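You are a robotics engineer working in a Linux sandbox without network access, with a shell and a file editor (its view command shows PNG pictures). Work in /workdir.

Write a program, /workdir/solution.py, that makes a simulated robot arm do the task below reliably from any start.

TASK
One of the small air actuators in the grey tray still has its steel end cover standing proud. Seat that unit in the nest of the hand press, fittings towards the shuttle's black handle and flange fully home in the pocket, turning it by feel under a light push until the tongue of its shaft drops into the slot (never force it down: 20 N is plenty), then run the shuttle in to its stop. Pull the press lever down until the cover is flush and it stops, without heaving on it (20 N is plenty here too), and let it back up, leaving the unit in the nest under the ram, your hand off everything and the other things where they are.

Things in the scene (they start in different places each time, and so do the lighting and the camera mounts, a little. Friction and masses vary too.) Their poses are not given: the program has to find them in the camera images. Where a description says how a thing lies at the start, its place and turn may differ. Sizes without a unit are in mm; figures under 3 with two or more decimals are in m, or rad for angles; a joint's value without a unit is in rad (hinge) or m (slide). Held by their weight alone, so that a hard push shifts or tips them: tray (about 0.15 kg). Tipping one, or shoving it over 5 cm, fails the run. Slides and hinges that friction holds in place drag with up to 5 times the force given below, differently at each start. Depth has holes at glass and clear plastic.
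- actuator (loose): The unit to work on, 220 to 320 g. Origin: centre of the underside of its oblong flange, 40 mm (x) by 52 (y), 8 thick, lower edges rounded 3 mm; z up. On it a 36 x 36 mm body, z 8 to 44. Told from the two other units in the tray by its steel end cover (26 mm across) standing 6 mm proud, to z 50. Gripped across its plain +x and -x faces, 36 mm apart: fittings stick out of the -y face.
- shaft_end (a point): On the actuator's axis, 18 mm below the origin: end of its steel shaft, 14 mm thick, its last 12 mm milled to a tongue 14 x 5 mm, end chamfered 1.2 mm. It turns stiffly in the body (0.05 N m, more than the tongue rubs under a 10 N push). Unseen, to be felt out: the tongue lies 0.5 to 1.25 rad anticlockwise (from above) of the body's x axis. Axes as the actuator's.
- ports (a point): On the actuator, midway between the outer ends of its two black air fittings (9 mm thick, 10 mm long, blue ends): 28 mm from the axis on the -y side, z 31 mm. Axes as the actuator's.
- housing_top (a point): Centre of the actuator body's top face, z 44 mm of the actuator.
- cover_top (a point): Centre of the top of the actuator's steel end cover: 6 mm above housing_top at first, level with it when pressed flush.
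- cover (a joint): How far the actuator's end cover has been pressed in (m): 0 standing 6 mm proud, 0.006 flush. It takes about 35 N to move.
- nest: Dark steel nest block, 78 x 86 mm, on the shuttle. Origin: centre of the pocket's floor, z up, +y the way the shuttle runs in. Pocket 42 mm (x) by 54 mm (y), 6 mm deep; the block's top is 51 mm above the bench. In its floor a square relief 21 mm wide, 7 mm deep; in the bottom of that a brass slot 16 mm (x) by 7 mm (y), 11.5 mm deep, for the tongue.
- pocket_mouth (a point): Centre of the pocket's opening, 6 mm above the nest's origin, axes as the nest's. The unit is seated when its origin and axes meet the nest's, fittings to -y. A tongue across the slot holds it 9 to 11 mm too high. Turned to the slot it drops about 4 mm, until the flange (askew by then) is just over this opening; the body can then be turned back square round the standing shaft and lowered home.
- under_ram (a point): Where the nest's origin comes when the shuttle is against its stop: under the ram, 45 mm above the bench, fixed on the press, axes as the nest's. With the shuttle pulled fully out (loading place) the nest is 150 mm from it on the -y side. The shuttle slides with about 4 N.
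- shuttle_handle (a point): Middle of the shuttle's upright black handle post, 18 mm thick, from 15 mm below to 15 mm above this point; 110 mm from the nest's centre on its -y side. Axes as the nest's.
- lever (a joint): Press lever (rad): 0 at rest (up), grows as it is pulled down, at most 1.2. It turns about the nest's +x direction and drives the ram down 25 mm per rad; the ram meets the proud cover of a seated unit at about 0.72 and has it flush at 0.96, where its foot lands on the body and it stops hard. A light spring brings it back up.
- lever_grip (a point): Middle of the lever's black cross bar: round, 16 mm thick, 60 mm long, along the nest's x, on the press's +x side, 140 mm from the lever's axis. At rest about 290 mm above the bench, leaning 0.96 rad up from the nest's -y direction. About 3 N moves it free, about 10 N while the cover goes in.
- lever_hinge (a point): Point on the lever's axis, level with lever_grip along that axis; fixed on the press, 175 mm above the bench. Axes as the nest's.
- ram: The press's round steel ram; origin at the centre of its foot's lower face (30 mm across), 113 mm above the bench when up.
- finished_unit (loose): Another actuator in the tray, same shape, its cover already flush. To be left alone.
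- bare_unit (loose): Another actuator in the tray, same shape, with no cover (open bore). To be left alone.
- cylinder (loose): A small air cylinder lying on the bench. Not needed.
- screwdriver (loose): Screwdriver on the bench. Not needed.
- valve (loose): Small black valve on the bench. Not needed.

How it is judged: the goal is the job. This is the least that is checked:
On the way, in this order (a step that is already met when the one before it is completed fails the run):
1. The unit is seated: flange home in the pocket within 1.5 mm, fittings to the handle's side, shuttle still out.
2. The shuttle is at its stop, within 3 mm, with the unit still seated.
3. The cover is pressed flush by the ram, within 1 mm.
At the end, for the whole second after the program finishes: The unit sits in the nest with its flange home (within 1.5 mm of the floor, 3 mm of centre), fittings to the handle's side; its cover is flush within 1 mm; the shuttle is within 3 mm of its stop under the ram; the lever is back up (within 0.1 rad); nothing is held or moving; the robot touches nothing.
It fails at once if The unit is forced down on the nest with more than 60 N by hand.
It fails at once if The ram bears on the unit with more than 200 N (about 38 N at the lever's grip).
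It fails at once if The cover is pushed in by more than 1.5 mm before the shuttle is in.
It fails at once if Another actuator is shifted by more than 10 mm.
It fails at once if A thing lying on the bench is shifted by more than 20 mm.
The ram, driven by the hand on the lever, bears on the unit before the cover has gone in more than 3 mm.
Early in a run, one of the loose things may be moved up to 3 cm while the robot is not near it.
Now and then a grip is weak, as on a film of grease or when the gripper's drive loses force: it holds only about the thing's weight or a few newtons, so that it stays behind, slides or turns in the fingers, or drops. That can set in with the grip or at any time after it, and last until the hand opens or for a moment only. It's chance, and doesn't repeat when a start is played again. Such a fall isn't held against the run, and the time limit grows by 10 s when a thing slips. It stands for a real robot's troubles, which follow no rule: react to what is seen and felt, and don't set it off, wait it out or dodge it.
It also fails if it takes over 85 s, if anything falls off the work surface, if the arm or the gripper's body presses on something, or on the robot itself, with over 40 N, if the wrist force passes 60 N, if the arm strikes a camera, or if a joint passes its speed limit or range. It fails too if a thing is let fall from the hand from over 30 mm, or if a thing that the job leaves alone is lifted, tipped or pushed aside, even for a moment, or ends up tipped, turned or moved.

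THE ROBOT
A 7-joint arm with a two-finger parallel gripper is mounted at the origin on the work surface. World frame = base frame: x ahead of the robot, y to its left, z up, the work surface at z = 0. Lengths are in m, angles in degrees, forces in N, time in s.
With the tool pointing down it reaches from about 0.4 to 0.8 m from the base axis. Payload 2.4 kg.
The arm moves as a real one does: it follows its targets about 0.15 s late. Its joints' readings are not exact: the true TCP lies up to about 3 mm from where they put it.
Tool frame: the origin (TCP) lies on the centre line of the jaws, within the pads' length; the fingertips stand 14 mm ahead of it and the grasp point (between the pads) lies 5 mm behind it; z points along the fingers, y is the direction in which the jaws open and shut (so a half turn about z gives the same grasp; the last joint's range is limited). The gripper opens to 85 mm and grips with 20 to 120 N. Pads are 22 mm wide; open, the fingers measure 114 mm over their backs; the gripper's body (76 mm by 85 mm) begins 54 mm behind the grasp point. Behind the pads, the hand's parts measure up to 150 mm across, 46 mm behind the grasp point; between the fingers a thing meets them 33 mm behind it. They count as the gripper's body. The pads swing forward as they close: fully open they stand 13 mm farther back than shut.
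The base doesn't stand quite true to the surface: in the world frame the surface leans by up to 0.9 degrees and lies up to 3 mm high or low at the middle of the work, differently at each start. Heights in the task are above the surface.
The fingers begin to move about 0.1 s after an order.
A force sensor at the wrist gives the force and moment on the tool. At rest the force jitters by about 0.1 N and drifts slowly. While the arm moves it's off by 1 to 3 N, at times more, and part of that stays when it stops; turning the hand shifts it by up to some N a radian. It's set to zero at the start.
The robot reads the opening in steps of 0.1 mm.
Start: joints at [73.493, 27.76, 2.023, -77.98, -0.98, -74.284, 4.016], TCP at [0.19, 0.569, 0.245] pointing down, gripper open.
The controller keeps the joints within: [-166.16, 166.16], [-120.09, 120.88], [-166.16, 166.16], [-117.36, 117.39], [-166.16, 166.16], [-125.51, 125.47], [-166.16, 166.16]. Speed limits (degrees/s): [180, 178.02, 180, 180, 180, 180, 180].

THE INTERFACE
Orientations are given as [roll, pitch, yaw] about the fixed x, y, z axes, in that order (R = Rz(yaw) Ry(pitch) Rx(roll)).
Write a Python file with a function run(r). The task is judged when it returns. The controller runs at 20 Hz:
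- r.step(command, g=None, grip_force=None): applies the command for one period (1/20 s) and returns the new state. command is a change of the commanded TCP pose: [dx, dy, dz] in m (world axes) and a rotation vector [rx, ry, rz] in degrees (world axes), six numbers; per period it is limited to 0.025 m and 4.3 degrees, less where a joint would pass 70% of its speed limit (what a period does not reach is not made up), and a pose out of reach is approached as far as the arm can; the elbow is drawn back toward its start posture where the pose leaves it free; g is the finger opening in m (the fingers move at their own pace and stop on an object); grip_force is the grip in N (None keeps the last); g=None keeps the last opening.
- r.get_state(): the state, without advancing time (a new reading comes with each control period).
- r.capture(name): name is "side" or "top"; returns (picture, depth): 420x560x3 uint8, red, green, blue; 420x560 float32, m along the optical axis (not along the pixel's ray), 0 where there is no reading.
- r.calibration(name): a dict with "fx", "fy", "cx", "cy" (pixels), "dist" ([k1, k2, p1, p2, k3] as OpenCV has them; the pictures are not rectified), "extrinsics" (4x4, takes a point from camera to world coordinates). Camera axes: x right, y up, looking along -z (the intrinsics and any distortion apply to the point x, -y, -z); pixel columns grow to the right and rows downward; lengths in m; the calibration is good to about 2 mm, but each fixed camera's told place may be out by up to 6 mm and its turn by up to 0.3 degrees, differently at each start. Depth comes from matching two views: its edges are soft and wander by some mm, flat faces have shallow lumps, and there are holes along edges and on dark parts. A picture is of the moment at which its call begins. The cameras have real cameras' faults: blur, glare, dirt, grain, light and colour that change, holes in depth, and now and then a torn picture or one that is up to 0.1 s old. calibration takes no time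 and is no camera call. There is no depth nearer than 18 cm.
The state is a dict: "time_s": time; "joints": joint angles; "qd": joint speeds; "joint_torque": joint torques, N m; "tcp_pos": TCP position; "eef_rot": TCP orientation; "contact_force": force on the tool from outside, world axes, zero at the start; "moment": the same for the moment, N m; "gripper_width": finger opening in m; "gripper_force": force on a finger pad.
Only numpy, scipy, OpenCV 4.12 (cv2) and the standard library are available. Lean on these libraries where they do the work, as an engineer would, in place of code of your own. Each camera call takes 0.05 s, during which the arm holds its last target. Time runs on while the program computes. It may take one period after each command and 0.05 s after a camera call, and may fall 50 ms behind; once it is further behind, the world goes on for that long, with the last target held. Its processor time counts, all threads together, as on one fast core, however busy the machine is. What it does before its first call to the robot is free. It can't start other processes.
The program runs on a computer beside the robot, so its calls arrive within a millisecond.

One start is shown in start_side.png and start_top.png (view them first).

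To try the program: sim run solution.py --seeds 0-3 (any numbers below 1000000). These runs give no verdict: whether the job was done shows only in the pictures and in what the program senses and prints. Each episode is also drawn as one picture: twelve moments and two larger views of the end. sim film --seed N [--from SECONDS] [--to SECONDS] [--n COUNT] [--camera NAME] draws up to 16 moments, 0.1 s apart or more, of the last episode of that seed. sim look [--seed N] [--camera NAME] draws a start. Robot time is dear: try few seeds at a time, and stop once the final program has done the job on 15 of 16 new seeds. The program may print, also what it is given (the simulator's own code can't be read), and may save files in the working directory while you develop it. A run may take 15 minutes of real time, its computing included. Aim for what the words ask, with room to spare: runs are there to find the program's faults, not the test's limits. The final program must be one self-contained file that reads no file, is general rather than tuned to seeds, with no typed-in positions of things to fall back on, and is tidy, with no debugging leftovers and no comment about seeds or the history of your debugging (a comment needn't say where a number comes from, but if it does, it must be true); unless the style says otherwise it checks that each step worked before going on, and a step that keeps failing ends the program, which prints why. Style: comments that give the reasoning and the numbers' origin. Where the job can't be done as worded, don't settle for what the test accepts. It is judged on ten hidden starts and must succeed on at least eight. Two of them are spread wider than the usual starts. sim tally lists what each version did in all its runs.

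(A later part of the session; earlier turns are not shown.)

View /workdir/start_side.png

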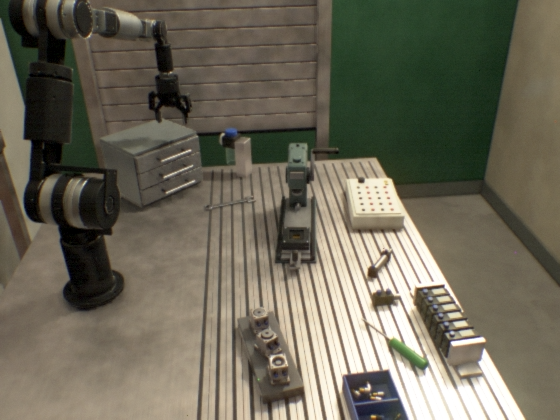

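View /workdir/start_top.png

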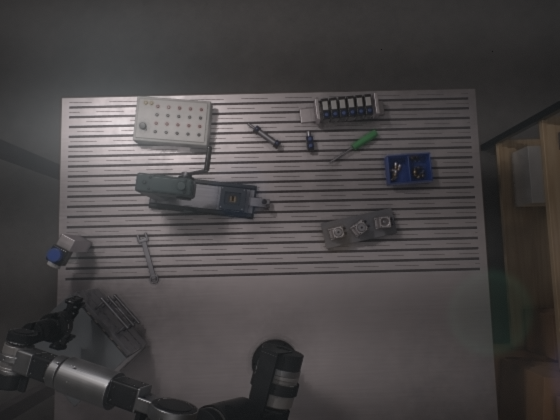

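```bash
cd /workdir; cat > solution.py <<'E'
"""Seat the actuator with the proud cover in the hand press and press the cover flush.

The cameras find the press and the unit, but only to about 10 mm; the slot allows
about 2. So everything that matters is then felt out:
  1. the shut fingertips feel the pocket, which also shows how far the camera is out;
  2. the unit is picked up and its tongue centred between the walls of the relief;
  3. it is turned under a light push until it drops, turned back square and lowered,
     and a fingertip on its cover checks that it is home;
  4. the shuttle is pushed to its stop, and the lever pulled to its own and let back up.
"""
import itertools

import cv2
import numpy as np
from scipy import ndimage, optimize
from scipy.spatial.transform import Rotation

MM = 1e-3
X, Y, Z = np.eye(3)


class Failed(Exception):
    """A step did not work; the text says why."""


class WeakGrip(Failed):
    """The unit is still between the fingers, but they no longer hold it firmly."""


class Lost(Failed):
    """The unit is no longer between the fingers."""


def rot_z(angle):
    c, s = np.cos(angle), np.sin(angle)
    return np.array([[c, -s, 0], [s, c, 0], [0, 0, 1]])


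def wrap(angle):
    return (angle + np.pi) % (2 * np.pi) - np.pi


def upright(normal):
    """The smallest rotation that takes world z onto `normal`."""
    return Rotation.align_vectors([normal], [Z])[0].as_matrix()


# ------------------------------------------------------------------ seeing (world frame, m)

class Camera:
    """One fixed camera, with the bench plane as this camera sees it."""

    def __init__(self, r, name):
        self.r, self.name = r, name
        cal = r.calibration(name)
        self.K = np.array([[cal["fx"], 0, cal["cx"]], [0, cal["fy"], cal["cy"]], [0, 0, 1]])
        self.dist = np.asarray(cal["dist"], float)
        pose = np.asarray(cal["extrinsics"], float)
        self.R = pose[:3, :3] * [1, -1, -1]            # to OpenCV's camera axes
        self.eye = pose[:3, 3]
        pixels = np.mgrid[:420, :560][::-1].reshape(2, -1).T
        self.rays = self.ray(pixels).reshape(420, 560, 3).astype(np.float32)
        self.scale = None

    def ray(self, pixels):
        flat = cv2.undistortPoints(np.float32(pixels).reshape(-1, 1, 2), self.K, self.dist)[:, 0]
        return np.c_[flat, np.ones(len(flat))] @ self.R.T

    def project(self, points):
        """Pixels of world points. Both lenses have radial distortion only, and
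        cv2.projectPoints, which also works out derivatives, is too slow for the searches."""
        local = (points - self.eye) @ self.R
        flat = local[..., :2] / local[..., 2:]
        r2 = (flat ** 2).sum(-1, keepdims=True)
        flat = flat * (1 + r2 * (self.dist[0] + r2 * (self.dist[1] + r2 * self.dist[4])))
        return flat * self.K[[0, 1], [0, 1]] + self.K[:2, 2]

    def look(self, frames):
        """Merge some frames. The darkest and brightest value of each pixel is
        left out, which removes a torn frame; the mean of the rest tames grain."""
        shots = [self.r.capture(self.name) for _ in range(frames)]
        grey = np.array([cv2.cvtColor(s[0], cv2.COLOR_RGB2GRAY) for s in shots])
        grey = (grey.sum(0, np.float32) - grey.max(0) - grey.min(0)) / (frames - 2)
        # In the logarithm a contrast is the same in dim and in bright light.
        self.image = np.log(grey + 4).astype(np.float32)
        depths = np.array([s[1] for s in shots])
        count = (depths > 0).sum(0)
        depth = np.where(count > 0, depths.sum(0) / np.maximum(count, 1), np.nan).astype(np.float32)
        if self.scale is None:
            self.fit_bench(depth)
        self.points = self.eye + self.rays * (depth * self.scale)[..., None]
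        self.height = (self.points - self.origin) @ self.normal

    def fit_bench(self, depth):
        """Fit a plane to the bench within the arm's reach. Depth puts it up to 15 mm
        high or low though it is within 3, so depth is scaled to put its middle at z = 0."""
        p = (self.eye + self.rays * depth[..., None])[::2, ::2].reshape(-1, 3)
        p = p[(p[:, 0] > 0.25) & (p[:, 0] < 0.85) & (abs(p[:, 1]) < 0.6) & (abs(p[:, 2]) < 0.04)]
        self.origin = np.array([0.55, 0.0, 0.0])
        design = np.c_[p[:, :2] - self.origin[:2], np.ones(len(p))]
        keep = np.ones(len(p), bool)
        for tolerance in (15, 10, 7, 7):
            fit = np.linalg.lstsq(design[keep], p[keep, 2], rcond=None)[0]
            keep = abs(design @ fit - p[:, 2]) < tolerance * MM
        self.normal = np.r_[-fit[:2], 1] / np.linalg.norm(np.r_[fit[:2], 1])
        self.level = upright(self.normal)
        above = (self.eye - self.origin) @ self.normal
        self.scale = above / (above - fit[2])

    def at_height(self, xy, height):
        """The point with these x, y that lies `height` above the bench."""
        z = (height - (np.asarray(xy[:2]) - self.origin[:2]) @ self.normal[:2]) / self.normal[2]
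        return np.array([xy[0], xy[1], z])

    def sample(self, image, points):
        uv = self.project(points)
        return ndimage.map_coordinates(image, [uv[..., 1], uv[..., 0]], order=1, mode="nearest")

    def contrast(self, pairs):
        """From -1 to 1: how far the first point of each pair is the lighter one, on
        average. It saturates, so that one glint cannot outvote the rest."""
        values = self.sample(self.image, pairs)
        return np.tanh((values[..., 0] - values[..., 1]) / 0.5).mean(-1)


# The press's shape, in the nest's axes. What the task does not give was measured
# on top pictures of the press, rectified and averaged.
NEST_HEIGHT = 45 * MM
HEAD_HEIGHT = 222 * MM
HEAD_CENTRE_Y = 205 * MM    # from the nest with the shuttle out
LEVER_LENGTH = 140          # mm
LEVER_REST = 0.96           # rad up from -y; also the angle at which the cover is flush
HINGE = np.array([85, -3, 130])     # mm from under_ram; y was felt by gripping the bar


def outward(angle):
    """Direction from the hinge to the bar when the lever is pulled down by `angle`."""
    return np.array([0, -np.cos(LEVER_REST - angle), np.sin(LEVER_REST - angle)])


def press_contrasts():
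    """Pairs of points round the nest's origin, the first lighter than the second."""
    pairs = []
    for side in (-1, 1):
        for y in range(55, 125, 5):                      # bright bed against dark rails
            pairs.append([(side * 38, y, -27), (side * 45, y, -27)])
        for y in range(-65, 275 if side < 0 else 125, 10):   # bench against the rails
            pairs.append([(side * 60, y, -35), (side * 52, y, -27)])
        for t in range(-6, 7, 3):                        # brass against pocket floor and slot
            pairs.append([(t, side * 7.5, -7), (t, side * 14, 0)])
            pairs.append([(t, side * 7.5, -7), (t, 0, -7)])
            pairs.append([(side * 8, t * 1.3, -7), (side * 14, t * 1.3, 0)])
        for end in (-1, 1):                              # bright screws in the block's corners
            for dx, dy in ((5, 0), (-5, 0), (0, 5), (0, -5)):
                pairs.append([(side * 33, end * 37, 6), (side * 33 + dx, end * 37 + dy, 6)])
    for x in range(-30, 31, 6):                          # bed against the block's far edge
        pairs.append([(x, 47, 6), (x, 40, 6)])
    for a in np.linspace(0, 2 * np.pi, 16, endpoint=False):  # bright arm against the black handle
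        pairs.append([(k * np.cos(a), k * np.sin(a) - 110, 10) for k in (12, 6)])
    return np.array(pairs, float) * MM


def find_press(top):
    """Nest origin and yaw as the top camera sees them. The head, a flat top at a
    known height, gives a first guess; the press's contrasts refine it."""
    reach = np.hypot(top.points[..., 0], top.points[..., 1])
    high = (abs(top.height - HEAD_HEIGHT) < 0.012) & (reach > 0.38) & (top.points[..., 0] > 0.3)
    labels, count = ndimage.label(ndimage.binary_opening(ndimage.binary_closing(high), iterations=2))
    pairs = press_contrasts()

    def shifted(base, yaw, shifts):
        return base + shifts * MM @ (top.level @ rot_z(yaw))[:, :2].T

    def scores(origins, yaw):
        return top.contrast(origins[..., None, None, :] + pairs @ (top.level @ rot_z(yaw)).T)

    # Wide along y, as the shuttle need not be fully out.
    grid = np.array(list(itertools.product(range(-12, 13, 3), range(-30, 46, 3))))
    best = (-1, None, None)
    for label in range(1, count + 1):
        head = top.points[(labels == label) & high][:, :2]
        if len(head) < 200:                              # the head covers some 700 pixels
            continue
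        centre = head.mean(0)
        axis = np.linalg.svd(head - centre, full_matrices=False)[2][0]
        # The nest is at the end where something stands at its height.
        ends = np.array([top.at_height(centre - s * axis * HEAD_CENTRE_Y, NEST_HEIGHT) for s in (1, -1)])
        axis = axis * (1, -1)[np.argmin(abs(top.sample(np.nan_to_num(top.height), ends) - NEST_HEIGHT))]
        for yaw in np.arctan2(axis[1], axis[0]) - np.pi / 2 + np.radians(np.arange(-7, 7.1)):
            base = top.at_height(centre - rot_z(yaw)[:2, 1] * HEAD_CENTRE_Y, NEST_HEIGHT)
            origins = shifted(base, yaw, grid)
            found = scores(origins, yaw)
            if found.max() > best[0]:
                best = (found.max(), origins[found.argmax()], yaw)
    score, base, yaw = best
    if score < 0.2:                                      # a true fit scores 0.35 to 0.8
        raise Failed("the press is not to be seen")
    # The third unknown is the turn, scaled to mm at 200 mm from the nest.
    fit = optimize.minimize(lambda v: -scores(shifted(base, yaw, v[:2]), yaw + v[2] / 200), np.zeros(3),
                            method="Nelder-Mead",
                            options={"initial_simplex": np.vstack([np.zeros(3), np.eye(3)]), "xatol": 0.05})
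    return shifted(base, yaw, fit.x[:2]), wrap(yaw + fit.x[2] / 200)


def find_travel(top, nest, yaw):
    """How far the shuttle has to run (mm), from where the lever's black bar is seen."""
    bar = HINGE + LEVER_LENGTH * outward(0)
    pairs = np.array([[bar + (x, side * 11, 0), bar + (x, side * 5.5, 0)]
                      for x in range(-24, 25, 4) for side in (-1, 1)])
    travels = np.arange(100, 160, 0.5)
    points = (pairs + travels[:, None, None, None] * Y) * MM
    return travels[top.contrast(nest + points @ (top.level @ rot_z(yaw)).T).argmax()]


TRAY_HEIGHT = 24 * MM       # the units stand on the tray's top; from the height at which they land in the nest
KINDS = ("proud", "flush", "bare")
ZOOM = 3                    # pictures are matched enlarged, to a third of a pixel


def disc(radius, z):
    turn = np.linspace(0, 2 * np.pi, 16, endpoint=False)
    return np.c_[radius * np.cos(turn), radius * np.sin(turn), np.full(len(turn), z)]


def slab(half_x, half_y, z):
    return np.array([(sx * half_x, sy * half_y, z) for sx in (-1, 1) for sy in (-1, 1)], float)


# A unit as convex shapes (mm, from the task) with rough grey levels read off the pictures.
FLANGE = [(np.r_[slab(20, 26, 0), slab(20, 26, 8)], 0.6), (slab(20, 26, 8), 0.9)]
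BODY = [(np.r_[slab(18, 18, 8), slab(18, 18, 44)], 0.6)]
FITTINGS = [(np.concatenate([disc(4.5, y)[:, [0, 2, 1]] + (x, 0, 31) for y in (-18, -28)]), 0.25)
            for x in (-9, 9)]
TOP_FACE = [(slab(18, 18, 44), 1.0)]
LIDS = {"proud": [(np.r_[disc(14, 44), disc(13, 50)], 0.55), (disc(12.5, 50), 0.95), (disc(3, 50), 0.45)],
        "flush": [(disc(14, 44), 0.55), (disc(12.5, 44), 0.95), (disc(3, 44), 0.45)],
        "bare": [(disc(13.5, 44), 0.5), (disc(5.5, 41), 0.95)]}
LID_AREA = [(np.r_[disc(17, 44), disc(14, 50)], 1.0)]


def band_pass(image, blur):
    """Keep detail of a few pixels; shadows and glare are broader than that."""
    sharp = cv2.GaussianBlur(image, (0, 0), blur * ZOOM)
    return sharp - cv2.GaussianBlur(sharp, (0, 0), 2.0 * ZOOM)


class Patch:
    """The picture round a unit, to be compared with drawings of it shifted by up to `slack` pixels."""

    def __init__(self, camera, origin, slack):
        self.camera, self.origin, self.slack = camera, origin, slack * ZOOM
        self.lift = camera.normal * 30 * MM              # from the origin to the middle of the patch
        self.centre = camera.project(origin + self.lift)
        self.half = int(ZOOM * camera.K[0, 0] * 40 * MM / np.linalg.norm(origin - camera.eye))
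        half = self.half + self.slack
        warp = np.c_[np.eye(2) / ZOOM, self.centre - half / ZOOM]
        crop = cv2.warpAffine(camera.image, warp, (2 * half + 1,) * 2, borderMode=cv2.BORDER_REPLICATE,
                              flags=cv2.INTER_CUBIC | cv2.WARP_INVERSE_MAP)
        self.image = band_pass(crop, 0.3)

    def paint(self, shapes, yaw, ground):
        corners = np.concatenate([s for s, _ in shapes]) * MM @ (self.camera.level @ rot_z(yaw)).T
        pixels = (self.camera.project(self.origin + corners) - self.centre) * ZOOM + self.half
        canvas = np.full((2 * self.half + 1,) * 2, ground * 250, np.uint8)
        parts = np.split(np.int32(np.round(pixels * 16)), np.cumsum([len(s) for s, _ in shapes]))
        for part, (_, grey) in zip(parts, shapes):
            cv2.fillConvexPoly(canvas, cv2.convexHull(part), grey * 250, cv2.LINE_8, 4)
        return canvas

    def match(self, kind, yaw, lid_only=False):
        """Correlation with the drawing, for each shift of it."""
        facing = (self.camera.eye - self.origin) @ rot_z(yaw)[:, 1] < 0
        shapes = FLANGE + (BODY + FITTINGS if facing else FITTINGS + BODY) + TOP_FACE + LIDS[kind]
        drawing = band_pass(np.log(np.float32(self.paint(shapes, yaw, 0.6))), 0.7)
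        mask = self.paint(LID_AREA, yaw, 0) if lid_only else None
        scores = cv2.matchTemplate(self.image, drawing, cv2.TM_CCOEFF_NORMED, mask=mask)
        return np.nan_to_num(scores, posinf=0, neginf=0)

    def place(self, scores):
        """The unit's origin that goes with the best shift."""
        row, column = np.unravel_index(scores.argmax(), scores.shape)
        ray = self.camera.ray(self.centre + (np.array([column, row]) - self.slack) / ZOOM)[0]
        normal, eye = self.camera.normal, self.camera.eye
        return eye + ray * ((self.origin + self.lift - eye) @ normal) / (ray @ normal) - self.lift


def unit_bumps(top):
    """Rough origins of the three units: the best close-set trio of bumps that are
    as high as a unit and ringed by the tray's top. Depth is too lumpy for more."""
    height = np.clip(np.nan_to_num(top.height, nan=0.04), -0.01, 0.12).astype(np.float32)
    radius = np.hypot(*np.mgrid[-15:16, -15:16]) * top.eye[2] / top.K[0, 0]

    def misfit(area, level):
        return cv2.filter2D(abs(height - level), -1, np.float32(area / area.sum()))

    # The levels are as the blurred depth shows them. A unit misfits by 5 to 16 mm.
    cost = misfit(radius < 13 * MM, 0.064) + misfit((radius > 32 * MM) & (radius < 40 * MM), 0.02)
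    cost[top.points[..., 0] < 0.2] = 1
    spots = np.argwhere((cost == ndimage.minimum_filter(cost, 15)) & (cost < 0.025))
    bumps = []
    for spot in sorted(map(tuple, spots), key=lambda s: cost[s])[:8]:
        ray = top.rays[spot]
        point = top.eye + ray * (0.06 - (top.eye - top.origin) @ top.normal) / (ray @ top.normal)
        bumps.append((cost[spot], point - top.normal * (0.06 - TRAY_HEIGHT)))
    trios = [t for t in itertools.combinations(bumps, 3)   # the tray's holes are 80 mm apart
             if all(0.045 < np.linalg.norm(a[1] - b[1]) < 0.21 for a, b in itertools.combinations(t, 2))]
    if not trios:
        raise Failed("there are not three units standing in the tray")
    return [point for _, point in min(trios, key=lambda t: sum(c for c, _ in t))]


def find_unit(top, side):
    """The unit with the proud cover: its origin as the top camera sees it, its yaw,
    and its origin as the side camera sees it.

    From above, proud and flush look alike. From the side the proud cover shows a
    dark crescent, the flush one a thin ring and the bare unit a dark bore. There
    is one of each, so the three are named together."""
    aboves = [Patch(top, origin, 3) for origin in unit_bumps(top)]
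    lids = [{k: patch.match(k, 0, True) for k in KINDS} for patch in aboves]
    # The two cameras can disagree by some 25 mm (11 pixels), but by the same for
    # all three units, so one shift is sought for them together.
    wides = [Patch(side, side.at_height(patch.place(sum(lid.values())), TRAY_HEIGHT), 11)
             for patch, lid in zip(aboves, lids)]
    agreement = sum(np.max([patch.match(k, 0, True) for k in KINDS], 0) for patch in wides)
    besides = [Patch(side, patch.place(agreement), 2) for patch in wides]
    scores = [{k: patch.match(k, 0, True).max() + 0.5 * lid[k].max() for k in KINDS}
              for patch, lid in zip(besides, lids)]

    def total(names):
        return sum(score[k] for score, k in zip(scores, names))

    names = max(itertools.permutations(KINDS), key=total)
    index = names.index("proud")
    rival = max(total(n) for n in itertools.permutations(KINDS) if n[index] != "proud")
    # In a clear picture the proud unit scores over 1 of 1.5 and wins by over 0.5.
    if scores[index]["proud"] < 0.7 or total(names) - rival < 0.15:
        raise Failed("no unit in the tray is clearly the one with the proud cover")

    def fit(i, yaw):
        return aboves[i].match(names[i], yaw).max() + besides[i].match(names[i], yaw).max()

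    # Glare can hide a unit's fittings, so the way the other two face breaks a tie.
    yaws = np.radians(np.arange(-180, 180, 12))
    fits = np.array([[fit(i, yaw) for yaw in yaws] for i in range(3)])
    common = yaws[ndimage.maximum_filter1d(fits, 3, mode="wrap").sum(0).argmax()]
    yaw = yaws[np.argmax(fits[index] + 0.15 * np.cos(yaws - common))]
    yaw = max(yaw + np.radians(np.arange(-9, 10, 3)), key=lambda y: fit(index, y))
    above, beside = aboves[index], besides[index]
    return (above.place(above.match("proud", yaw) + above.match("proud", yaw, True)), yaw,
            beside.place(beside.match("proud", yaw, True)))


# ------------------------------------------------------------------ moving (nest's axes, mm)

RATE = 20                   # control periods a second
DOWN = np.diag([1.0, -1.0, -1.0])
SENSOR_ARM = 0.2            # m from the force sensor to the fingertips; measured as moment / force


class Arm:
    """The arm, in mm and in the nest's frame as the top camera first saw it.

    The hand's turn is `yaw` about z, never wrapped because it stands for the last
    joint, and then a small `lean` (a rotation vector) away from straight down."""

    def __init__(self, r, origin, axes):
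        self.r, self.origin, self.axes = r, origin, axes
        self.state = r.get_state()
        self.zero = np.zeros(6)
        turn = axes.T @ Rotation.from_euler("xyz", self.state["eef_rot"], degrees=True).as_matrix() @ DOWN
        self.yaw = np.arctan2(turn[1, 0], turn[0, 0])
        self.lean = Rotation.from_matrix(turn @ rot_z(-self.yaw)).as_rotvec()
        self.goal = self.pos
        self.sent_goal, self.sent_turn = self.pos, self.turn()   # the controller's target, as far as known
        self.watch = None       # called after every period, to raise if something is amiss

    def local(self, point):
        return (point - self.origin) @ self.axes / MM

    def world(self, point):
        return self.origin + self.axes @ point * MM

    def turn(self):
        return Rotation.from_rotvec(self.lean) * Rotation.from_rotvec(self.yaw * Z)

    @property
    def pos(self):
        return self.local(self.state["tcp_pos"])

    @property
    def width(self):
        return self.state["gripper_width"] / MM

    @property
    def wrench(self):
        """Force and moment since tare()."""
        return np.r_[self.state["contact_force"] @ self.axes, self.state["moment"] @ self.axes] - self.zero

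    @property
    def force(self):
        """Force on the fingers. Sideways it is taken from the moments, which are
        quieter and shift far less when the hand turns."""
        wrench = self.wrench
        return np.array([-wrench[4] / SENSOR_ARM, wrench[3] / SENSOR_ARM, wrench[2]])

    def step(self, opening=None, grip=None):
        turn = self.turn()
        command = np.r_[self.axes @ (self.goal - self.sent_goal) * MM,
                        self.axes @ (turn * self.sent_turn.inv()).as_rotvec(degrees=True)]
        self.sent_goal, self.sent_turn = self.goal.copy(), turn
        self.state = self.r.step(command, g=None if opening is None else opening * MM, grip_force=grip)
        if self.watch:
            self.watch()

    def wait(self, seconds):
        for _ in range(round(seconds * RATE)):
            self.step()

    def stop(self):
        self.goal = self.pos
        self.wait(0.2)

    def tare(self):
        """Take the present load as zero; returns by how much the vertical force had changed."""
        readings = []
        for _ in range(3):
            self.step()
            readings.append(self.wrench)
        change = np.mean(readings, 0)
        self.zero = self.zero + change
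        return change[2]

    def move(self, *points, yaw=None, lean=None, speed=300, limit=15):
        """Go through the points in one smooth run, with rounded corners. A force
        over `limit` on the way is a collision: the arm stops and the step fails."""
        path = np.array([self.goal, *points], float)
        along = np.r_[0, np.cumsum(np.linalg.norm(np.diff(path, axis=0), axis=1) + 1e-9)]
        start = np.r_[self.yaw, self.lean]
        change = np.r_[self.yaw if yaw is None else yaw, self.lean if lean is None else lean] - start
        # Steady speed (turning at most 75 of the 86 degrees/s allowed), smoothed by a short window.
        count = int(np.ceil(RATE * max(along[-1] / speed, np.linalg.norm(change) / np.radians(75))))
        share = np.arange(1, count + 1) / count
        poses = np.c_[np.array([np.interp(share * along[-1], along, axis) for axis in path.T]).T,
                      start + share[:, None] * change]
        window = 2 if along[-1] < 25 and abs(change[0]) < 0.1 else 6
        padded = np.vstack([[np.r_[path[0], start]] * (window - 1), poses, [poses[-1]] * (window - 1)])
        for i in range(count + window - 1):
            pose = padded[i:i + window].mean(0)
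            self.goal, self.yaw, self.lean = pose[:3], pose[3], pose[4:]
            self.step()
            if np.linalg.norm(self.force) > limit:
                self.stop()
                raise Failed("the hand ran into something on its way")

    def settle(self):
        """Let the arm catch up, in free space. Joint friction leaves it about 1 mm off;
        more than that is motion the controller dropped on the way, and is made up."""
        for _ in range(4):
            for i in range(RATE):
                before = self.pos
                self.step()
                if i > 2 and np.linalg.norm(self.pos - before) < 0.2:
                    break
            if np.linalg.norm(self.goal - self.pos) < 1.6:
                return
            target = self.goal
            self.goal, self.sent_goal = self.pos, self.pos
            self.move(target, speed=60)
        if np.linalg.norm(self.goal - self.pos) > 4:
            raise Failed("the arm does not reach its place")

    def touch(self, direction, reach, speed, force=2.5):
        """Advance until something resists. Returns where the TCP was stopped (None if
        nowhere) and backs off at once, for the arm lags and is 4 to 10 N/mm stiff or more."""
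        start = self.goal.copy()
        for i in range(1, int(reach / speed * RATE) + 5):
            self.goal = start + direction * min(i * speed / RATE, reach)
            self.step()
            if -self.force @ direction > force:
                break
        else:
            return None
        self.goal = start + direction * ((self.pos - start) @ direction - 1.0)
        places = [self.pos]
        while len(places) < 4 or (-self.force @ direction > max(force, 5) and len(places) < 15):
            self.step()
            places.append(self.pos)
            if len(places) > 3:
                self.goal = self.goal - 0.3 * direction
        return max(places, key=lambda p: p @ direction)

    def give_way(self, directions, slack=0.7):
        """Shift the goal along with any force over `slack` in these directions. The gain
        (mm a period per N) halves a force in about 0.2 s, as fast as the lag allows."""
        for direction in directions:
            force = self.force @ direction
            self.goal = self.goal + direction * np.clip(0.05 * (force - np.clip(force, -slack, slack)), -1, 1)

    def bear_down(self, force):
        """Shift the goal so as to press down with this force; the gain is lower, as z is stiffer."""
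        self.goal = self.goal + Z * np.clip(0.03 * (self.force[2] - force), -0.3, 0.3)

    def rest(self, force, reach):
        """Lower, by at most `reach`, until the held thing stands; returns the TCP's height."""
        heights = [self.pos[2]]
        while heights[0] - heights[-1] < reach and len(heights) < 4 * RATE:
            self.bear_down(force)
            self.give_way([X, Y], slack=1.5)
            self.step()
            heights.append(self.pos[2])
            if len(heights) > 5 and np.ptp(heights[-4:]) < 0.1 and self.force[2] > 0.7 * force:
                break
        return heights[-1]

    def fingers(self, opening, grip=None, soft=()):
        """Open or close, giving way in the `soft` directions, until the fingers stand."""
        self.step(opening, grip)
        widths = []
        while len(widths) < 5 or (np.ptp(widths[-3:]) > 0.25 and len(widths) < 30):
            self.give_way(soft)
            self.step()
            widths.append(self.width)


# ------------------------------------------------------------------ the job
# Heights are in mm over the pocket's floor.

TIP = 14                    # the shut fingertips stand this far ahead of the TCP
TIP_HALF = np.array([6.4, 11])      # their half size across the pads (felt in the pocket) and along them
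GRASP = 27                  # TCP over the unit's origin: fingertips about 6 mm clear of the flange
GRIP = 70                   # N on the unit
ON_TONGUE = 11              # unit's origin with its tongue on the relief's floor: 18 - 7
CARRY = 62                  # unit's origin on the way: its shaft clears the other units by 20 mm
LAST_JOINT = np.radians(160)        # its range, less a margin
PUSH = 5                    # N while turning: the tongue then rubs less than the shaft holds


class Job:
    def __init__(self, r):
        self.top, self.side = Camera(r, "top"), Camera(r, "side")
        self.top.look(6)
        self.side.look(3)
        nest, self.press_yaw = find_press(self.top)
        self.seen_travel = find_travel(self.top, nest, self.press_yaw)
        # Each camera's turn is up to 0.3 degrees out, so the mean is the better vertical.
        normal = self.top.normal + self.side.normal
        self.arm = Arm(r, nest, upright(normal / np.linalg.norm(normal)) @ rot_z(self.press_yaw))
        self.nest = None            # the nest's origin in the arm's own readings; also the camera's error
        self.square = np.pi / 2     # hand yaw at which the held unit is square to the nest
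        self.firm = 0               # pad force under which the present grip counts as weak
        self.slipped = False        # whether the unit may have moved in the fingers since the tray

    def say(self, text):
        print(f"{self.arm.state['time_s']:5.1f} s  {text}")

    def over_nest(self):
        return self.nest + (CARRY + GRASP) * Z

    # ---- the nest

    def feel_nest(self):
        """The camera may be 10 mm out, too much for the slot or for a grasp that must
        not shove the tray. So the shut fingertips feel out the pocket first."""
        arm = self.arm
        high = 345 - NEST_HEIGHT / MM                    # over the press's head and its lever
        rim = np.array([-30, 0, 6 + TIP])                # the block's top beside the pocket
        arm.step(opening=0)
        arm.move(np.r_[arm.goal[:2] * 0.95, high], (-60, -20, high), (-30, -20, 200), rim + 11 * Z,
                 yaw=self.square, lean=np.zeros(3), speed=400)
        arm.settle()
        arm.tare()
        hit = arm.touch(-Z, 22, 10)
        if hit is None:
            raise Failed("the nest block is not where it was seen")
        floor = hit[2] - TIP - 6
        over, inside = floor + TIP + 9, floor + TIP + 2
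        for x, y in ((0, 0), (9, 0), (-9, 0), (0, 10), (0, -10)):
            arm.move((*arm.goal[:2], over), (x, y, over), speed=80)
            arm.wait(0.1)
            if arm.touch(-Z, over - inside, 12) is None:
                break
        else:
            raise Failed("the pocket is not where it was seen")
        play = np.array([21, 27]) - TIP_HALF
        right = arm.touch(X, 2 * play[0] + 3, 20)
        if right is None:
            raise Failed("the pocket's wall is not to be felt")
        arm.move(arm.goal - X * (2 * play[0] - 6), speed=70)
        left = arm.touch(-X, 10, 15)
        if left is None or abs(right[0] - left[0] - 2 * play[0]) > 2.5:
            raise Failed("what the fingers feel is not the pocket")
        x = (right[0] + left[0]) / 2
        arm.move((x, y, inside), speed=70)
        # One wall will do along y: the near one, gently, for the shuttle slides with 4 N.
        near = arm.touch(-Y, 2 * play[1] + 3, 15, force=1.5)
        if near is None:
            raise Failed("the pocket's wall is not to be felt")
        self.nest = np.array([x, near[1] + play[1], floor])
        self.say(f"nest felt, {np.linalg.norm(self.nest):.1f} mm from where it was seen")
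        arm.move(arm.goal + 3 * Y, self.over_nest())

    # ---- holding the unit

    def check_held(self):
        if self.arm.width < 20:                          # less than the cover, the last thing to hold it by
            self.arm.watch = None
            raise Lost("the unit has slipped out of the fingers")

    def check_firm(self):
        self.check_held()
        if self.arm.state["gripper_force"] < self.firm:
            self.arm.watch = self.check_held
            self.slipped = True
            raise WeakGrip("the grip has gone weak")

    def grip(self):
        """Close on the unit's body. A sound grip reads within 5% of the force asked for
        and keeps that; one that reads low is let go and taken afresh."""
        arm = self.arm
        arm.watch = None
        for attempt in range(3):
            if attempt:
                self.say("the grip is weak; taking it again")
                arm.fingers(40)
            # The pads swing down as they close, and the unit must not be dragged sideways.
            arm.fingers(0, GRIP, soft=[rot_z(arm.yaw)[:, 1], 0.7 * Z])
            self.check_held()
            if arm.state["gripper_force"] > 0.9 * GRIP:
                break
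        if not 33.5 < arm.width < 38.5:
            raise Failed(f"the fingers closed to {arm.width:.0f} mm, not on the body's plain faces")
        self.firm = 0.9 * min(GRIP, arm.state["gripper_force"])
        arm.watch = self.check_firm

    def regrip(self, height=None):
        """Grip the standing unit afresh, with the TCP at `height`. The fingers open
        only 2 mm a side, so they still keep it from falling over."""
        arm = self.arm
        arm.watch = None
        arm.goal = arm.pos
        arm.fingers(40)
        if height is not None and arm.goal[2] - height > 1:
            arm.move((*arm.goal[:2], height), speed=50)
            arm.wait(0.15)
        self.grip()

    # ---- the tray

    def go_to_unit(self):
        """Look at the tray while the hand is out of the way over the nest, then go there."""
        arm = self.arm
        for tries_left in (2, 1, 0):
            arm.move((*arm.goal[:2], self.over_nest()[2]), self.over_nest())
            arm.step(opening=62)
            arm.wait(0.1)
            self.top.look(6)
            self.side.look(6)
            try:
                seen, yaw, beside = find_unit(self.top, self.side)
            except Failed:
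                if tries_left:
                    continue
                raise
            likeness = Patch(self.side, beside, 1).match("proud", yaw, True).max()
            origin = arm.local(seen) + self.nest
            origin[2] = self.nest[2] + (TRAY_HEIGHT - NEST_HEIGHT) / MM
            # The last joint stands at about the bearing less the hand's yaw. Of the two
            # equal grasps the first leaves it room to turn clockwise, if it is in range.
            bearing = np.arctan2(seen[1], seen[0])
            self.square = np.pi / 2 if bearing - yaw - np.pi / 2 > -LAST_JOINT else -np.pi / 2
            self.tray_pose = origin + GRASP * Z, self.square + wrap(yaw - self.press_yaw)
            arm.move((*origin[:2], arm.goal[2]), origin + 78 * Z, yaw=self.tray_pose[1], speed=350)
            # The tray may have been moved meanwhile. The side camera sees in under the hand.
            self.side.look(3)
            if Patch(self.side, beside, 1).match("proud", yaw, True).max() > 0.6 * likeness:
                self.say(f"unit found, {np.linalg.norm(origin[:2]):.0f} mm from the nest")
                return
            self.say("the unit is no longer where it was seen")
        raise Failed("the unit does not stay where it is seen")

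    def pick(self):
        """Grip the unit and lift it, weighing it while its shaft is still in the tray's hole."""
        arm = self.arm
        self.go_to_unit()
        place = self.tray_pose[0]
        for _ in range(3):
            arm.settle()
            arm.tare()
            arm.move(place, speed=80, limit=6)
            arm.settle()
            arm.tare()
            try:
                self.grip()
                for _ in range(8):
                    arm.goal = arm.goal + 1.5 * Z
                    arm.give_way([X, Y])
                    arm.step()
                arm.wait(0.25)
                weight = -arm.tare()
                if weight < 1.4:                         # it weighs 2.2 to 3.1 N
                    raise WeakGrip("the unit stayed behind")
                self.slipped = False
                self.say(f"unit lifted, {weight:.1f} N")
                return
            except (WeakGrip, Lost) as trouble:
                self.say(f"{trouble}; setting it down to grip it again")
                arm.watch = None
                arm.stop()
                arm.touch(-Z, max(arm.goal[2] - place[2] - 1, 0), 15)
                arm.fingers(50)
        raise Failed("the unit cannot be lifted")

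    def put_back(self):
        """Stand the unit in its hole in the tray again: let go there, it sits upright,
        however it had turned in the fingers."""
        arm = self.arm
        arm.watch = self.check_held
        place, yaw = self.tray_pose
        height = self.over_nest()[2]
        arm.move((*arm.goal[:2], height), (*place[:2], height), place + 40 * Z, yaw=yaw, speed=250)
        # It can have moved only along the pads. Off the hole, its shaft stops it 18 mm high.
        along = rot_z(yaw)[:, 0]
        highest = 0
        for shift in (0, 5, -5, 10, -10, 0):
            arm.move((*arm.goal[:2], place[2] + max(highest + 4, 30)),
                     place + along * shift + max(highest + 4, 30) * Z, speed=80)
            arm.settle()
            arm.tare()
            hit = arm.touch(-Z, arm.goal[2] - place[2] + 10, 15)
            if hit is None or hit[2] - place[2] < max(10, highest - 8):
                break
            highest = max(highest, hit[2] - place[2])
        else:
            raise Failed("the unit does not go back into the tray")
        arm.watch = None
        arm.fingers(55)

    # ---- seating it

    def carry(self):
        """To the nest by the shortest way. A weak grip cannot be mended in the air, so it is only noted."""
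        arm = self.arm

        def note():
            self.check_held()
            self.slipped |= arm.state["gripper_force"] < self.firm

        arm.watch = note
        height = self.over_nest()[2]
        arm.move((*arm.goal[:2], height), self.over_nest(), self.nest + (GRASP + 38) * Z,
                 yaw=self.square, speed=330)
        if self.slipped:
            raise WeakGrip("the grip went weak on the way")
        arm.watch = self.check_firm

    def stand_and_regrip(self):
        """Let the unit stand where it is, over the relief, and grip it afresh. If it has
        slid down, the hand follows it, but by less than a miss of the relief would explain."""
        arm = self.arm
        arm.watch = self.check_held
        lowest = self.nest[2] + GRASP + ON_TONGUE
        arm.wait(0.2)
        if arm.force[2] < 1.4 and arm.pos[2] > lowest - 3:
            arm.touch(-Z, arm.goal[2] - lowest + 4, 12, force=1.8)
        self.regrip(lowest + 4)

    def find_relief(self):
        """Put the tongue into the relief and centre it between the walls. Returns the TCP's
        place with the tongue on the relief's floor, or None if it went straight into the slot.

        The fingers centre the unit in x; in y it is only as good as the camera."""
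        arm = self.arm
        expected = self.nest + (GRASP + ON_TONGUE) * Z
        for last, dy in ((False, 0), (False, 5), (False, -5), (True, 0)):
            clear = expected[2] + 13                     # the tongue is then level with the block's top
            if arm.goal[2] < clear:
                arm.move((*arm.goal[:2], clear), speed=60)
            arm.move(expected + (0, dy, 13), yaw=self.square, speed=80)
            arm.settle()
            arm.tare()
            hit = arm.touch(-Z, 30, 10)
            if hit is None:
                raise Failed("nothing is felt under the unit")
            # Beside the relief it stands 7 mm higher; the grasp's height is good to about 3.
            if hit[2] > expected[2] + 5.5 and not last:
                continue
            arm.move((*arm.goal[:2], hit[2] + 2), speed=20)
            arm.wait(0.1)
            far = arm.touch(Y, 11, 10, force=1.2)
            near = None if far is None else arm.touch(-Y, 12, 10, force=1.2)
            if near is None:
                continue
            # The tongue leaves 7 to 10.3 mm of play in the relief; the flange 2 in the pocket.
            play = far[1] - near[1]
            centre = np.array([expected[0], (far[1] + near[1]) / 2, hit[2]])
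            if play > 5:
                return centre
            if hit[2] < expected[2] - 4:
                arm.move((*centre[:2], arm.goal[2]), speed=30)
                return None
        raise Failed("the relief is not to be felt")

    def turn_in(self, centre):
        """Turn the unit under a light push until its tongue drops, then back to square."""
        arm = self.arm
        offset = centre - self.nest                      # the unit's axis is off the hand's, so the hand circles it

        def turn_to(angle):
            now = arm.yaw - self.square
            arm.goal[:2] += (rot_z(angle) @ offset - rot_z(now) @ offset)[:2]
            arm.yaw = self.square + angle

        def turn_freely(angle):
            while abs(angle - (arm.yaw - self.square)) > 1e-6:
                now = arm.yaw - self.square
                turn_to(now + np.clip(angle - now, -np.radians(60) / RATE, np.radians(60) / RATE))
                arm.give_way([X, Y], slack=1)
                arm.step()
            arm.wait(0.2)

        # The tongue lies up to 1.25 rad anticlockwise, or anywhere short of 1.8 after an earlier
        # try. With the other grasp the joint has room only the long way round, to the same place.
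        first, last = (0, -1.85) if self.square > 0 else (np.pi - 1.8, np.pi - 0.1)
        arm.move((*centre[:2], centre[2] + 1), speed=30)
        turn_freely(first)
        arm.rest(PUSH, 3.5)
        # 20 degrees/s: the tongue fits the slot over 17 degrees, and needs 0.5 s to sink past its chamfer.
        for angle in np.arange(first, last, np.sign(last - first) * np.radians(20) / RATE):
            if arm.pos[2] < centre[2] - 2.4:
                break
            if abs(arm.wrench[5]) > 0.4:
                raise Failed("the unit jams as it is turned")
            turn_to(angle)
            arm.give_way([X, Y], slack=2)
            arm.bear_down(PUSH)
            arm.step()
        else:
            raise Failed("the tongue does not drop into the slot")
        askew = arm.rest(PUSH, 5)
        self.say(f"tongue dropped {centre[2] - askew:.1f} mm, {np.degrees(arm.yaw - self.square):.0f} degrees round")
        if self.slipped:
            self.regrip()                                # let go on its flange, it rights itself
        arm.goal[2] = arm.pos[2] + 1                     # flange just clear, tongue still 4 mm in
        turn_freely(0)

    def lower_home(self):
        """The slot and the pocket guide it now, however weak the grip."""
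        arm = self.arm
        arm.watch = self.check_held
        arm.rest(9, 9)
        arm.watch = None
        arm.stop()
        arm.fingers(55)

    def cover_height(self):
        """Height of the cover's top, by a touch far lighter than the 35 N that would move it."""
        arm = self.arm
        clear = self.nest + (50 + ON_TONGUE + 4 + TIP) * Z
        if arm.goal[2] < clear[2]:
            arm.move((*arm.goal[:2], clear[2]), speed=150)
        arm.step(opening=0, grip=20)
        arm.move(clear, yaw=self.square, speed=100)
        arm.fingers(0)
        arm.tare()
        hit = arm.touch(-Z, 12, 12)
        hit = arm.touch(-Z, 12, 7) if hit is None else hit
        return None if hit is None else hit[2] - TIP - self.nest[2]

    def take_from_nest(self, cover):
        arm = self.arm
        arm.step(opening=70)
        arm.move(arm.goal + 3 * Z, speed=30)
        arm.fingers(70)
        arm.move(self.nest + (cover - 50 + GRASP) * Z, speed=60, limit=8)
        arm.settle()
        self.slipped = True
        self.grip()

    def seat(self):
        """Bring the unit from the tray and seat it. Each kind of trouble has its own way back."""
        arm = self.arm
        todo = [self.pick, self.carry]
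        for _ in range(5):
            try:
                while todo:
                    todo.pop(0)()
                centre = self.find_relief()
                if centre is not None:
                    self.turn_in(centre)
                self.lower_home()
            except WeakGrip as trouble:
                self.say(f"{trouble}; standing the unit down to grip it again")
                todo = [self.stand_and_regrip]
                continue
            except Lost as trouble:
                self.say(trouble)
                arm.stop()
                arm.fingers(55)
                if np.linalg.norm((arm.pos - self.nest)[:2]) > 20:
                    todo = [self.pick, self.carry]       # it may have fallen back into its hole
                    continue
            except Failed as trouble:
                if arm.watch is None:                    # nothing in the hand to try again with
                    raise
                self.say(f"{trouble}; taking the unit back to the tray to start again")
                todo = [self.put_back, self.pick, self.carry]
                continue
            cover = self.cover_height()
            if cover is None:
                raise Failed("the unit is not in the nest")
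            if abs(cover - 50) < 1:
                self.say(f"unit seated, its cover {cover:.1f} mm over the pocket's floor")
                return
            if cover < 50:
                raise Failed(f"the unit in the nest stands only {cover:.1f} mm high, not 50")
            self.say(f"the unit stands {cover - 50:.1f} mm too high; gripping it again")
            todo = [lambda: self.take_from_nest(cover)]
        raise Failed("the unit could not be seated in five tries")

    # ---- the press

    def run_in(self):
        """Push the handle post with the side of the shut fingers. Returns under_ram."""
        arm = self.arm
        # Fingertips 8 mm under the pocket's floor: well down the post, clear of the arm it stands on.
        on_post = self.nest + (0, -110 - 9 - TIP_HALF[1], TIP - 8)
        arm.move(arm.goal + 10 * Z, on_post + (0, -6, 68), on_post - 6 * Y, speed=250)
        arm.settle()
        arm.tare()
        arm.move(on_post + 2 * Y, speed=25, limit=32)    # it may drag with 20 N
        arm.move(on_post + (self.seen_travel - 9) * Y, speed=80, limit=35)
        arm.wait(0.1)
        for _ in range(3):
            stop = arm.touch(Y, 25, 12, force=-arm.force[1] + 7)
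            if stop is None:
                raise Failed("the shuttle's stop is not to be felt")
            travel = stop[1] - on_post[1]
            if travel > self.seen_travel - 6:
                self.say(f"shuttle at its stop after {travel:.1f} mm ({self.seen_travel:.1f} by the camera)")
                arm.move(arm.goal - 10 * Y, speed=60, limit=45)
                return self.nest + travel * Y
        raise Failed(f"the shuttle sticks {self.seen_travel - travel:.0f} mm short of the ram")

    def swing(self, angle, speed):
        """One period along the lever's arc at `speed` mm/s, giving way along the lever."""
        arm = self.arm
        turn = speed / RATE / LEVER_LENGTH
        arm.goal = arm.goal + LEVER_LENGTH * (outward(angle + turn) - outward(angle))
        arm.give_way([outward(angle + turn)])
        arm.step()
        return angle + turn

    def stroke(self):
        """Pull the gripped bar down to its hard stop and bring it back up. Returns whether
        the stop was felt. The bar rolls up the pads by a few mm, so the stop comes at a
        hand angle of about 0.99; much later than that, the bar has slid."""
        arm = self.arm
        hinge = arm.pos - LEVER_LENGTH * outward(0)

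        def reached():
            _, y, z = arm.pos - hinge
            return LEVER_REST - np.arctan2(z, -y)

        def load():
            return -arm.force @ np.cross(X, outward(reached()))

        angle, angles, pressing = 0, [], []
        for _ in range(14 * RATE):
            angles.append(reached())
            if 0.8 < angles[-1] < 0.93:
                pressing.append(load())
            # The stop is a load clearly over what moves the cover, with the lever standing still.
            enough = min(max(np.median(pressing) + 4, 16), 24) if pressing else 22
            stopped = len(angles) > 5 and np.ptp(angles[-4:]) < 0.003 and load() > enough - 1
            if stopped or angles[-1] > 1.12:
                break
            # Slow before the ram meets the cover, and slower before the stop, lest the lag heave on it.
            speed = 80 if angles[-1] < 0.58 else 25 if angles[-1] < 0.945 else 5
            angle = self.swing(angle, min(speed, 3 * (enough + 1 - load()) + 12 * (angles[-1] < 0.93 and load() < 20)))
        force, end = load(), reached()
        for _ in range(4 * RATE):
            # A hard pull upwards is the lever at its upper stop with the bar slid in the pads.
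            if angle < 0.02 or (angle < 0.4 and load() < -12):
                break
            angle = self.swing(angle, -90 if angle > 0.15 else -45)
        arm.wait(0.25)
        if stopped and end < 0.94:
            raise Failed(f"the lever stops at {end:.2f} rad, short of flush")
        self.say(f"lever {'stopped' if stopped else 'not stopped'} at {end:.2f} rad under {force:.0f} N")
        return stopped

    def press(self, under_ram):
        arm = self.arm
        bar = under_ram + HINGE + LEVER_LENGTH * outward(0)
        # Upright, the hand reaches 0.76 m at this height. Leaning in along the bar, the wrist
        # (0.3 m up the hand) stays nearer, and the pads still lie flat on the bar.
        reach = np.linalg.norm(arm.world(bar)[:2])
        lean = -Y * np.clip((reach - 0.72) / 0.3, 0, 0.3)
        up = Rotation.from_rotvec(lean).apply(Z)
        arm.step(opening=50)
        arm.move(arm.goal + (0, -30, 60), bar + (-85, -110, 35), bar + 35 * up, yaw=0, lean=lean)
        flush = False
        for _ in range(4):
            arm.settle()
            arm.tare()
            arm.move(bar - 5 * up, speed=70, limit=6)
            arm.settle()
            # A light grip: the bar has to turn between the pads, and their friction adds to the pull.
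            arm.fingers(0, 28, soft=[Y])
            if not 12 < arm.width < 19:
                arm.fingers(50)
                raise Failed("the lever's bar is not at its place")
            flush = flush or self.stroke()
            # The bar is between the fingers, so it is up if they are: 8 mm in y is 0.07 rad.
            is_up = arm.width > 12 and abs(arm.pos[1] - bar[1]) < 8
            arm.fingers(50)
            if flush and is_up:
                arm.move(bar + 35 * up, speed=150)
                arm.settle()
                return
            self.say("the bar has slid in the fingers; gripping it again")
        raise Failed("the lever could not be pulled to its stop")


def run(r):
    cv2.setNumThreads(1)
    job = None
    try:
        job = Job(r)
        job.feel_nest()
        job.seat()
        job.press(job.run_in())
        job.say("done: the cover is flush and the lever is back up")
    except Failed as trouble:
        print(f"Stopped: {trouble}.")
        if job:
            job.arm.watch = None
            job.arm.stop()
E
cat solution.py part_dev.py > dev.py; sim run dev.py --seeds 17-20; sim run dev.py --seeds 23-26
```

```text
seed 17: stopped at 0.66 s: the program stopped with an error, or used up its computing time (0.66 s, 0.16 s of it while the program computed)
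  peaks (forces smoothed over 0.04 s; joint_speed as a share of its limit): {'wrist_N': 0.01, 'joint_speed': 0.0}
  printed:
    Traceback (most recent call last):
      File "/workdir/dev.py", line 1057, in run
        J=np.array([l[9] for l in LOG]);print('j4min %.1f j7 %.0f %.0f'%(J[:,3].min(),J[:,6].min(),J[:,6].max()))
                                                                         ~^^^^^
    IndexError: too many indices for array: array is 1-dimensional, but 2 were indexed
    Traceback (most recent call last):
      File "/workdir/dev.py", line 1054, in run
        try: _run(r)
             ~~~~^^^
      File "/workdir/dev.py", line 1031, in run
        job.feel_nest()
        ~~~~~~~~~~~~~^^
      File "/workdir/dev.py", line 568, in feel_nest
        arm.step(opening=0)
        ~~~~~~~~^^^^^^^^^^^
      File "/workdir/dev.py", line 1052, in step
        finally: LOG.append(('/'.join(nm[::-1][-3:]),s.state['time_s'],s.goal.copy(),s.pos,s.yaw,s.force,s.moment,s.width,s.state['gripper_force'],s.state['joints'],s.state['contact_force']@s.axes-s.zero))
                                                                                                         ^^^^^^^^
    AttributeError: 'Arm' object has no attribute 'moment'
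    data/log_20925642.pkl
seed 18: stopped at 0.57 s: the program stopped with an error, or used up its computing time (0.57 s, 0.07 s of it while the program computed)
  peaks (forces smoothed over 0.04 s; joint_speed as a share of its limit): {'wrist_N': 0.02, 'joint_speed': 0.0}
  printed:
    Traceback (most recent call last):
      File "/workdir/dev.py", line 1057, in run
        J=np.array([l[9] for l in LOG]);print('j4min %.1f j7 %.0f %.0f'%(J[:,3].min(),J[:,6].min(),J[:,6].max()))
                                                                         ~^^^^^
    IndexError: too many indices for array: array is 1-dimensional, but 2 were indexed
    Traceback (most recent call last):
      File "/workdir/dev.py", line 1054, in run
        try: _run(r)
             ~~~~^^^
      File "/workdir/dev.py", line 1031, in run
        job.feel_nest()
        ~~~~~~~~~~~~~^^
      File "/workdir/dev.py", line 568, in feel_nest
        arm.step(opening=0)
        ~~~~~~~~^^^^^^^^^^^
      File "/workdir/dev.py", line 1052, in step
        finally: LOG.append(('/'.join(nm[::-1][-3:]),s.state['time_s'],s.goal.copy(),s.pos,s.yaw,s.force,s.moment,s.width,s.state['gripper_force'],s.state['joints'],s.state['contact_force']@s.axes-s.zero))
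                                                                                                         ^^^^^^^^
    AttributeError: 'Arm' object has no attribute 'moment'
    data/log_20925719.pkl
seed 19: stopped at 0.60 s: the program stopped with an error, or used up its computing time (0.6 s, 0.1 s of it while the program computed)
  peaks (forces smoothed over 0.04 s; joint_speed as a share of its limit): {'wrist_N': 0.02, 'joint_speed': 0.0}
  printed:
    Traceback (most recent call last):
      File "/workdir/dev.py", line 1057, in run
        J=np.array([l[9] for l in LOG]);print('j4min %.1f j7 %.0f %.0f'%(J[:,3].min(),J[:,6].min(),J[:,6].max()))
                                                                         ~^^^^^
    IndexError: too many indices for array: array is 1-dimensional, but 2 were indexed
    Traceback (most recent call last):
      File "/workdir/dev.py", line 1054, in run
        try: _run(r)
             ~~~~^^^
      File "/workdir/dev.py", line 1031, in run
        job.feel_nest()
        ~~~~~~~~~~~~~^^
      File "/workdir/dev.py", line 568, in feel_nest
        arm.step(opening=0)
        ~~~~~~~~^^^^^^^^^^^
      File "/workdir/dev.py", line 1052, in step
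        finally: LOG.append(('/'.join(nm[::-1][-3:]),s.state['time_s'],s.goal.copy(),s.pos,s.yaw,s.force,s.moment,s.width,s.state['gripper_force'],s.state['joints'],s.state['contact_force']@s.axes-s.zero))
                                                                                                         ^^^^^^^^
    AttributeError: 'Arm' object has no attribute 'moment'
    data/log_20927028.pkl
seed 20: stopped at 0.50 s: the program stopped with an error, or used up its computing time (0.5 s)
  peaks (forces smoothed over 0.04 s; joint_speed as a share of its limit): {'wrist_N': 0.03, 'joint_speed': 0.0}
  printed:
    Traceback (most recent call last):
      File "/workdir/dev.py", line 1057, in run
        J=np.array([l[9] for l in LOG]);print('j4min %.1f j7 %.0f %.0f'%(J[:,3].min(),J[:,6].min(),J[:,6].max()))
                                                                         ~^^^^^
    IndexError: too many indices for array: array is 1-dimensional, but 2 were indexed
    Traceback (most recent call last):
      File "/workdir/dev.py", line 1054, in run
        try: _run(r)
             ~~~~^^^
      File "/workdir/dev.py", line 1031, in run
        job.feel_nest()
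        ~~~~~~~~~~~~~^^
      File "/workdir/dev.py", line 568, in feel_nest
        arm.step(opening=0)
        ~~~~~~~~^^^^^^^^^^^
      File "/workdir/dev.py", line 1052, in step
        finally: LOG.append(('/'.join(nm[::-1][-3:]),s.state['time_s'],s.goal.copy(),s.pos,s.yaw,s.force,s.moment,s.width,s.state['gripper_force'],s.state['joints'],s.state['contact_force']@s.axes-s.zero))
                                                                                                         ^^^^^^^^
    AttributeError: 'Arm' object has no attribute 'moment'
    data/log_20926721.pkl
seed 17 drawn, picture: /workdir/pics/film_50_17.png
seed 18 drawn, picture: /workdir/pics/film_50_18.png
seed 19 drawn, picture: /workdir/pics/film_50_19.png
seed 20 drawn, picture: /workdir/pics/film_50_20.png
4 run
seed 23: stopped at 0.58 s: the program stopped with an error, or used up its computing time (0.58 s, 0.08 s of it while the program computed)
  peaks (forces smoothed over 0.04 s; joint_speed as a share of its limit): {'wrist_N': 0.02, 'joint_speed': 0.0}
  printed:
    Traceback (most recent call last):
      File "/workdir/dev.py", line 1057, in run
        J=np.array([l[9] for l in LOG]);print('j4min %.1f j7 %.0f %.0f'%(J[:,3].min(),J[:,6].min(),J[:,6].max()))
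                                                                         ~^^^^^
    IndexError: too many indices for array: array is 1-dimensional, but 2 were indexed
    Traceback (most recent call last):
      File "/workdir/dev.py", line 1054, in run
        try: _run(r)
             ~~~~^^^
      File "/workdir/dev.py", line 1031, in run
        job.feel_nest()
        ~~~~~~~~~~~~~^^
      File "/workdir/dev.py", line 568, in feel_nest
        arm.step(opening=0)
        ~~~~~~~~^^^^^^^^^^^
      File "/workdir/dev.py", line 1052, in step
        finally: LOG.append(('/'.join(nm[::-1][-3:]),s.state['time_s'],s.goal.copy(),s.pos,s.yaw,s.force,s.moment,s.width,s.state['gripper_force'],s.state['joints'],s.state['contact_force']@s.axes-s.zero))
                                                                                                         ^^^^^^^^
    AttributeError: 'Arm' object has no attribute 'moment'
    data/log_20934993.pkl
seed 24: stopped at 0.56 s: the program stopped with an error, or used up its computing time (0.56 s, 0.06 s of it while the program computed)
  peaks (forces smoothed over 0.04 s; joint_speed as a share of its limit): {'wrist_N': 0.02, 'joint_speed': 0.0}
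  printed:
    Traceback (most recent call last):
      File "/workdir/dev.py", line 1057, in run
        J=np.array([l[9] for l in LOG]);print('j4min %.1f j7 %.0f %.0f'%(J[:,3].min(),J[:,6].min(),J[:,6].max()))
                                                                         ~^^^^^
    IndexError: too many indices for array: array is 1-dimensional, but 2 were indexed
    Traceback (most recent call last):
      File "/workdir/dev.py", line 1054, in run
        try: _run(r)
             ~~~~^^^
      File "/workdir/dev.py", line 1031, in run
        job.feel_nest()
        ~~~~~~~~~~~~~^^
      File "/workdir/dev.py", line 568, in feel_nest
        arm.step(opening=0)
        ~~~~~~~~^^^^^^^^^^^
      File "/workdir/dev.py", line 1052, in step
        finally: LOG.append(('/'.join(nm[::-1][-3:]),s.state['time_s'],s.goal.copy(),s.pos,s.yaw,s.force,s.moment,s.width,s.state['gripper_force'],s.state['joints'],s.state['contact_force']@s.axes-s.zero))
                                                                                                         ^^^^^^^^
    AttributeError: 'Arm' object has no attribute 'moment'
    data/log_20941500.pkl
seed 25: stopped at 0.62 s: the program stopped with an error, or used up its computing time (0.62 s, 0.12 s of it while the program computed)
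  peaks (forces smoothed over 0.04 s; joint_speed as a share of its limit): {'wrist_N': 0.03, 'joint_speed': 0.0}
  printed:
    Traceback (most recent call last):
      File "/workdir/dev.py", line 1057, in run
        J=np.array([l[9] for l in LOG]);print('j4min %.1f j7 %.0f %.0f'%(J[:,3].min(),J[:,6].min(),J[:,6].max()))
                                                                         ~^^^^^
    IndexError: too many indices for array: array is 1-dimensional, but 2 were indexed
    Traceback (most recent call last):
      File "/workdir/dev.py", line 1054, in run
        try: _run(r)
             ~~~~^^^
      File "/workdir/dev.py", line 1031, in run
        job.feel_nest()
        ~~~~~~~~~~~~~^^
      File "/workdir/dev.py", line 568, in feel_nest
        arm.step(opening=0)
        ~~~~~~~~^^^^^^^^^^^
      File "/workdir/dev.py", line 1052, in step
        finally: LOG.append(('/'.join(nm[::-1][-3:]),s.state['time_s'],s.goal.copy(),s.pos,s.yaw,s.force,s.moment,s.width,s.state['gripper_force'],s.state['joints'],s.state['contact_force']@s.axes-s.zero))
                                                                                                         ^^^^^^^^
    AttributeError: 'Arm' object has no attribute 'moment'
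    data/log_20940948.pkl
seed 26: stopped at 0.57 s: the program stopped with an error, or used up its computing time (0.57 s, 0.07 s of it while the program computed)
  peaks (forces smoothed over 0.04 s; joint_speed as a share of its limit): {'wrist_N': 0.02, 'joint_speed': 0.0}
  printed:
    Traceback (most recent call last):
      File "/workdir/dev.py", line 1057, in run
        J=np.array([l[9] for l in LOG]);print('j4min %.1f j7 %.0f %.0f'%(J[:,3].min(),J[:,6].min(),J[:,6].max()))
                                                                         ~^^^^^
    IndexError: too many indices for array: array is 1-dimensional, but 2 were indexed
    Traceback (most recent call last):
      File "/workdir/dev.py", line 1054, in run
        try: _run(r)
             ~~~~^^^
      File "/workdir/dev.py", line 1031, in run
        job.feel_nest()
        ~~~~~~~~~~~~~^^
      File "/workdir/dev.py", line 568, in feel_nest
        arm.step(opening=0)
        ~~~~~~~~^^^^^^^^^^^
      File "/workdir/dev.py", line 1052, in step
        finally: LOG.append(('/'.join(nm[::-1][-3:]),s.state['time_s'],s.goal.copy(),s.pos,s.yaw,s.force,s.moment,s.width,s.state['gripper_force'],s.state['joints'],s.state['contact_force']@s.axes-s.zero))
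                                                                                                         ^^^^^^^^
    AttributeError: 'Arm' object has no attribute 'moment'
    data/log_20939948.pkl
seed 23 drawn, picture: /workdir/pics/film_54_23.png
seed 24 drawn, picture: /workdir/pics/film_54_24.png
seed 25 drawn, picture: /workdir/pics/film_54_25.png
seed 26 drawn, picture: /workdir/pics/film_54_26.png
4 run
```

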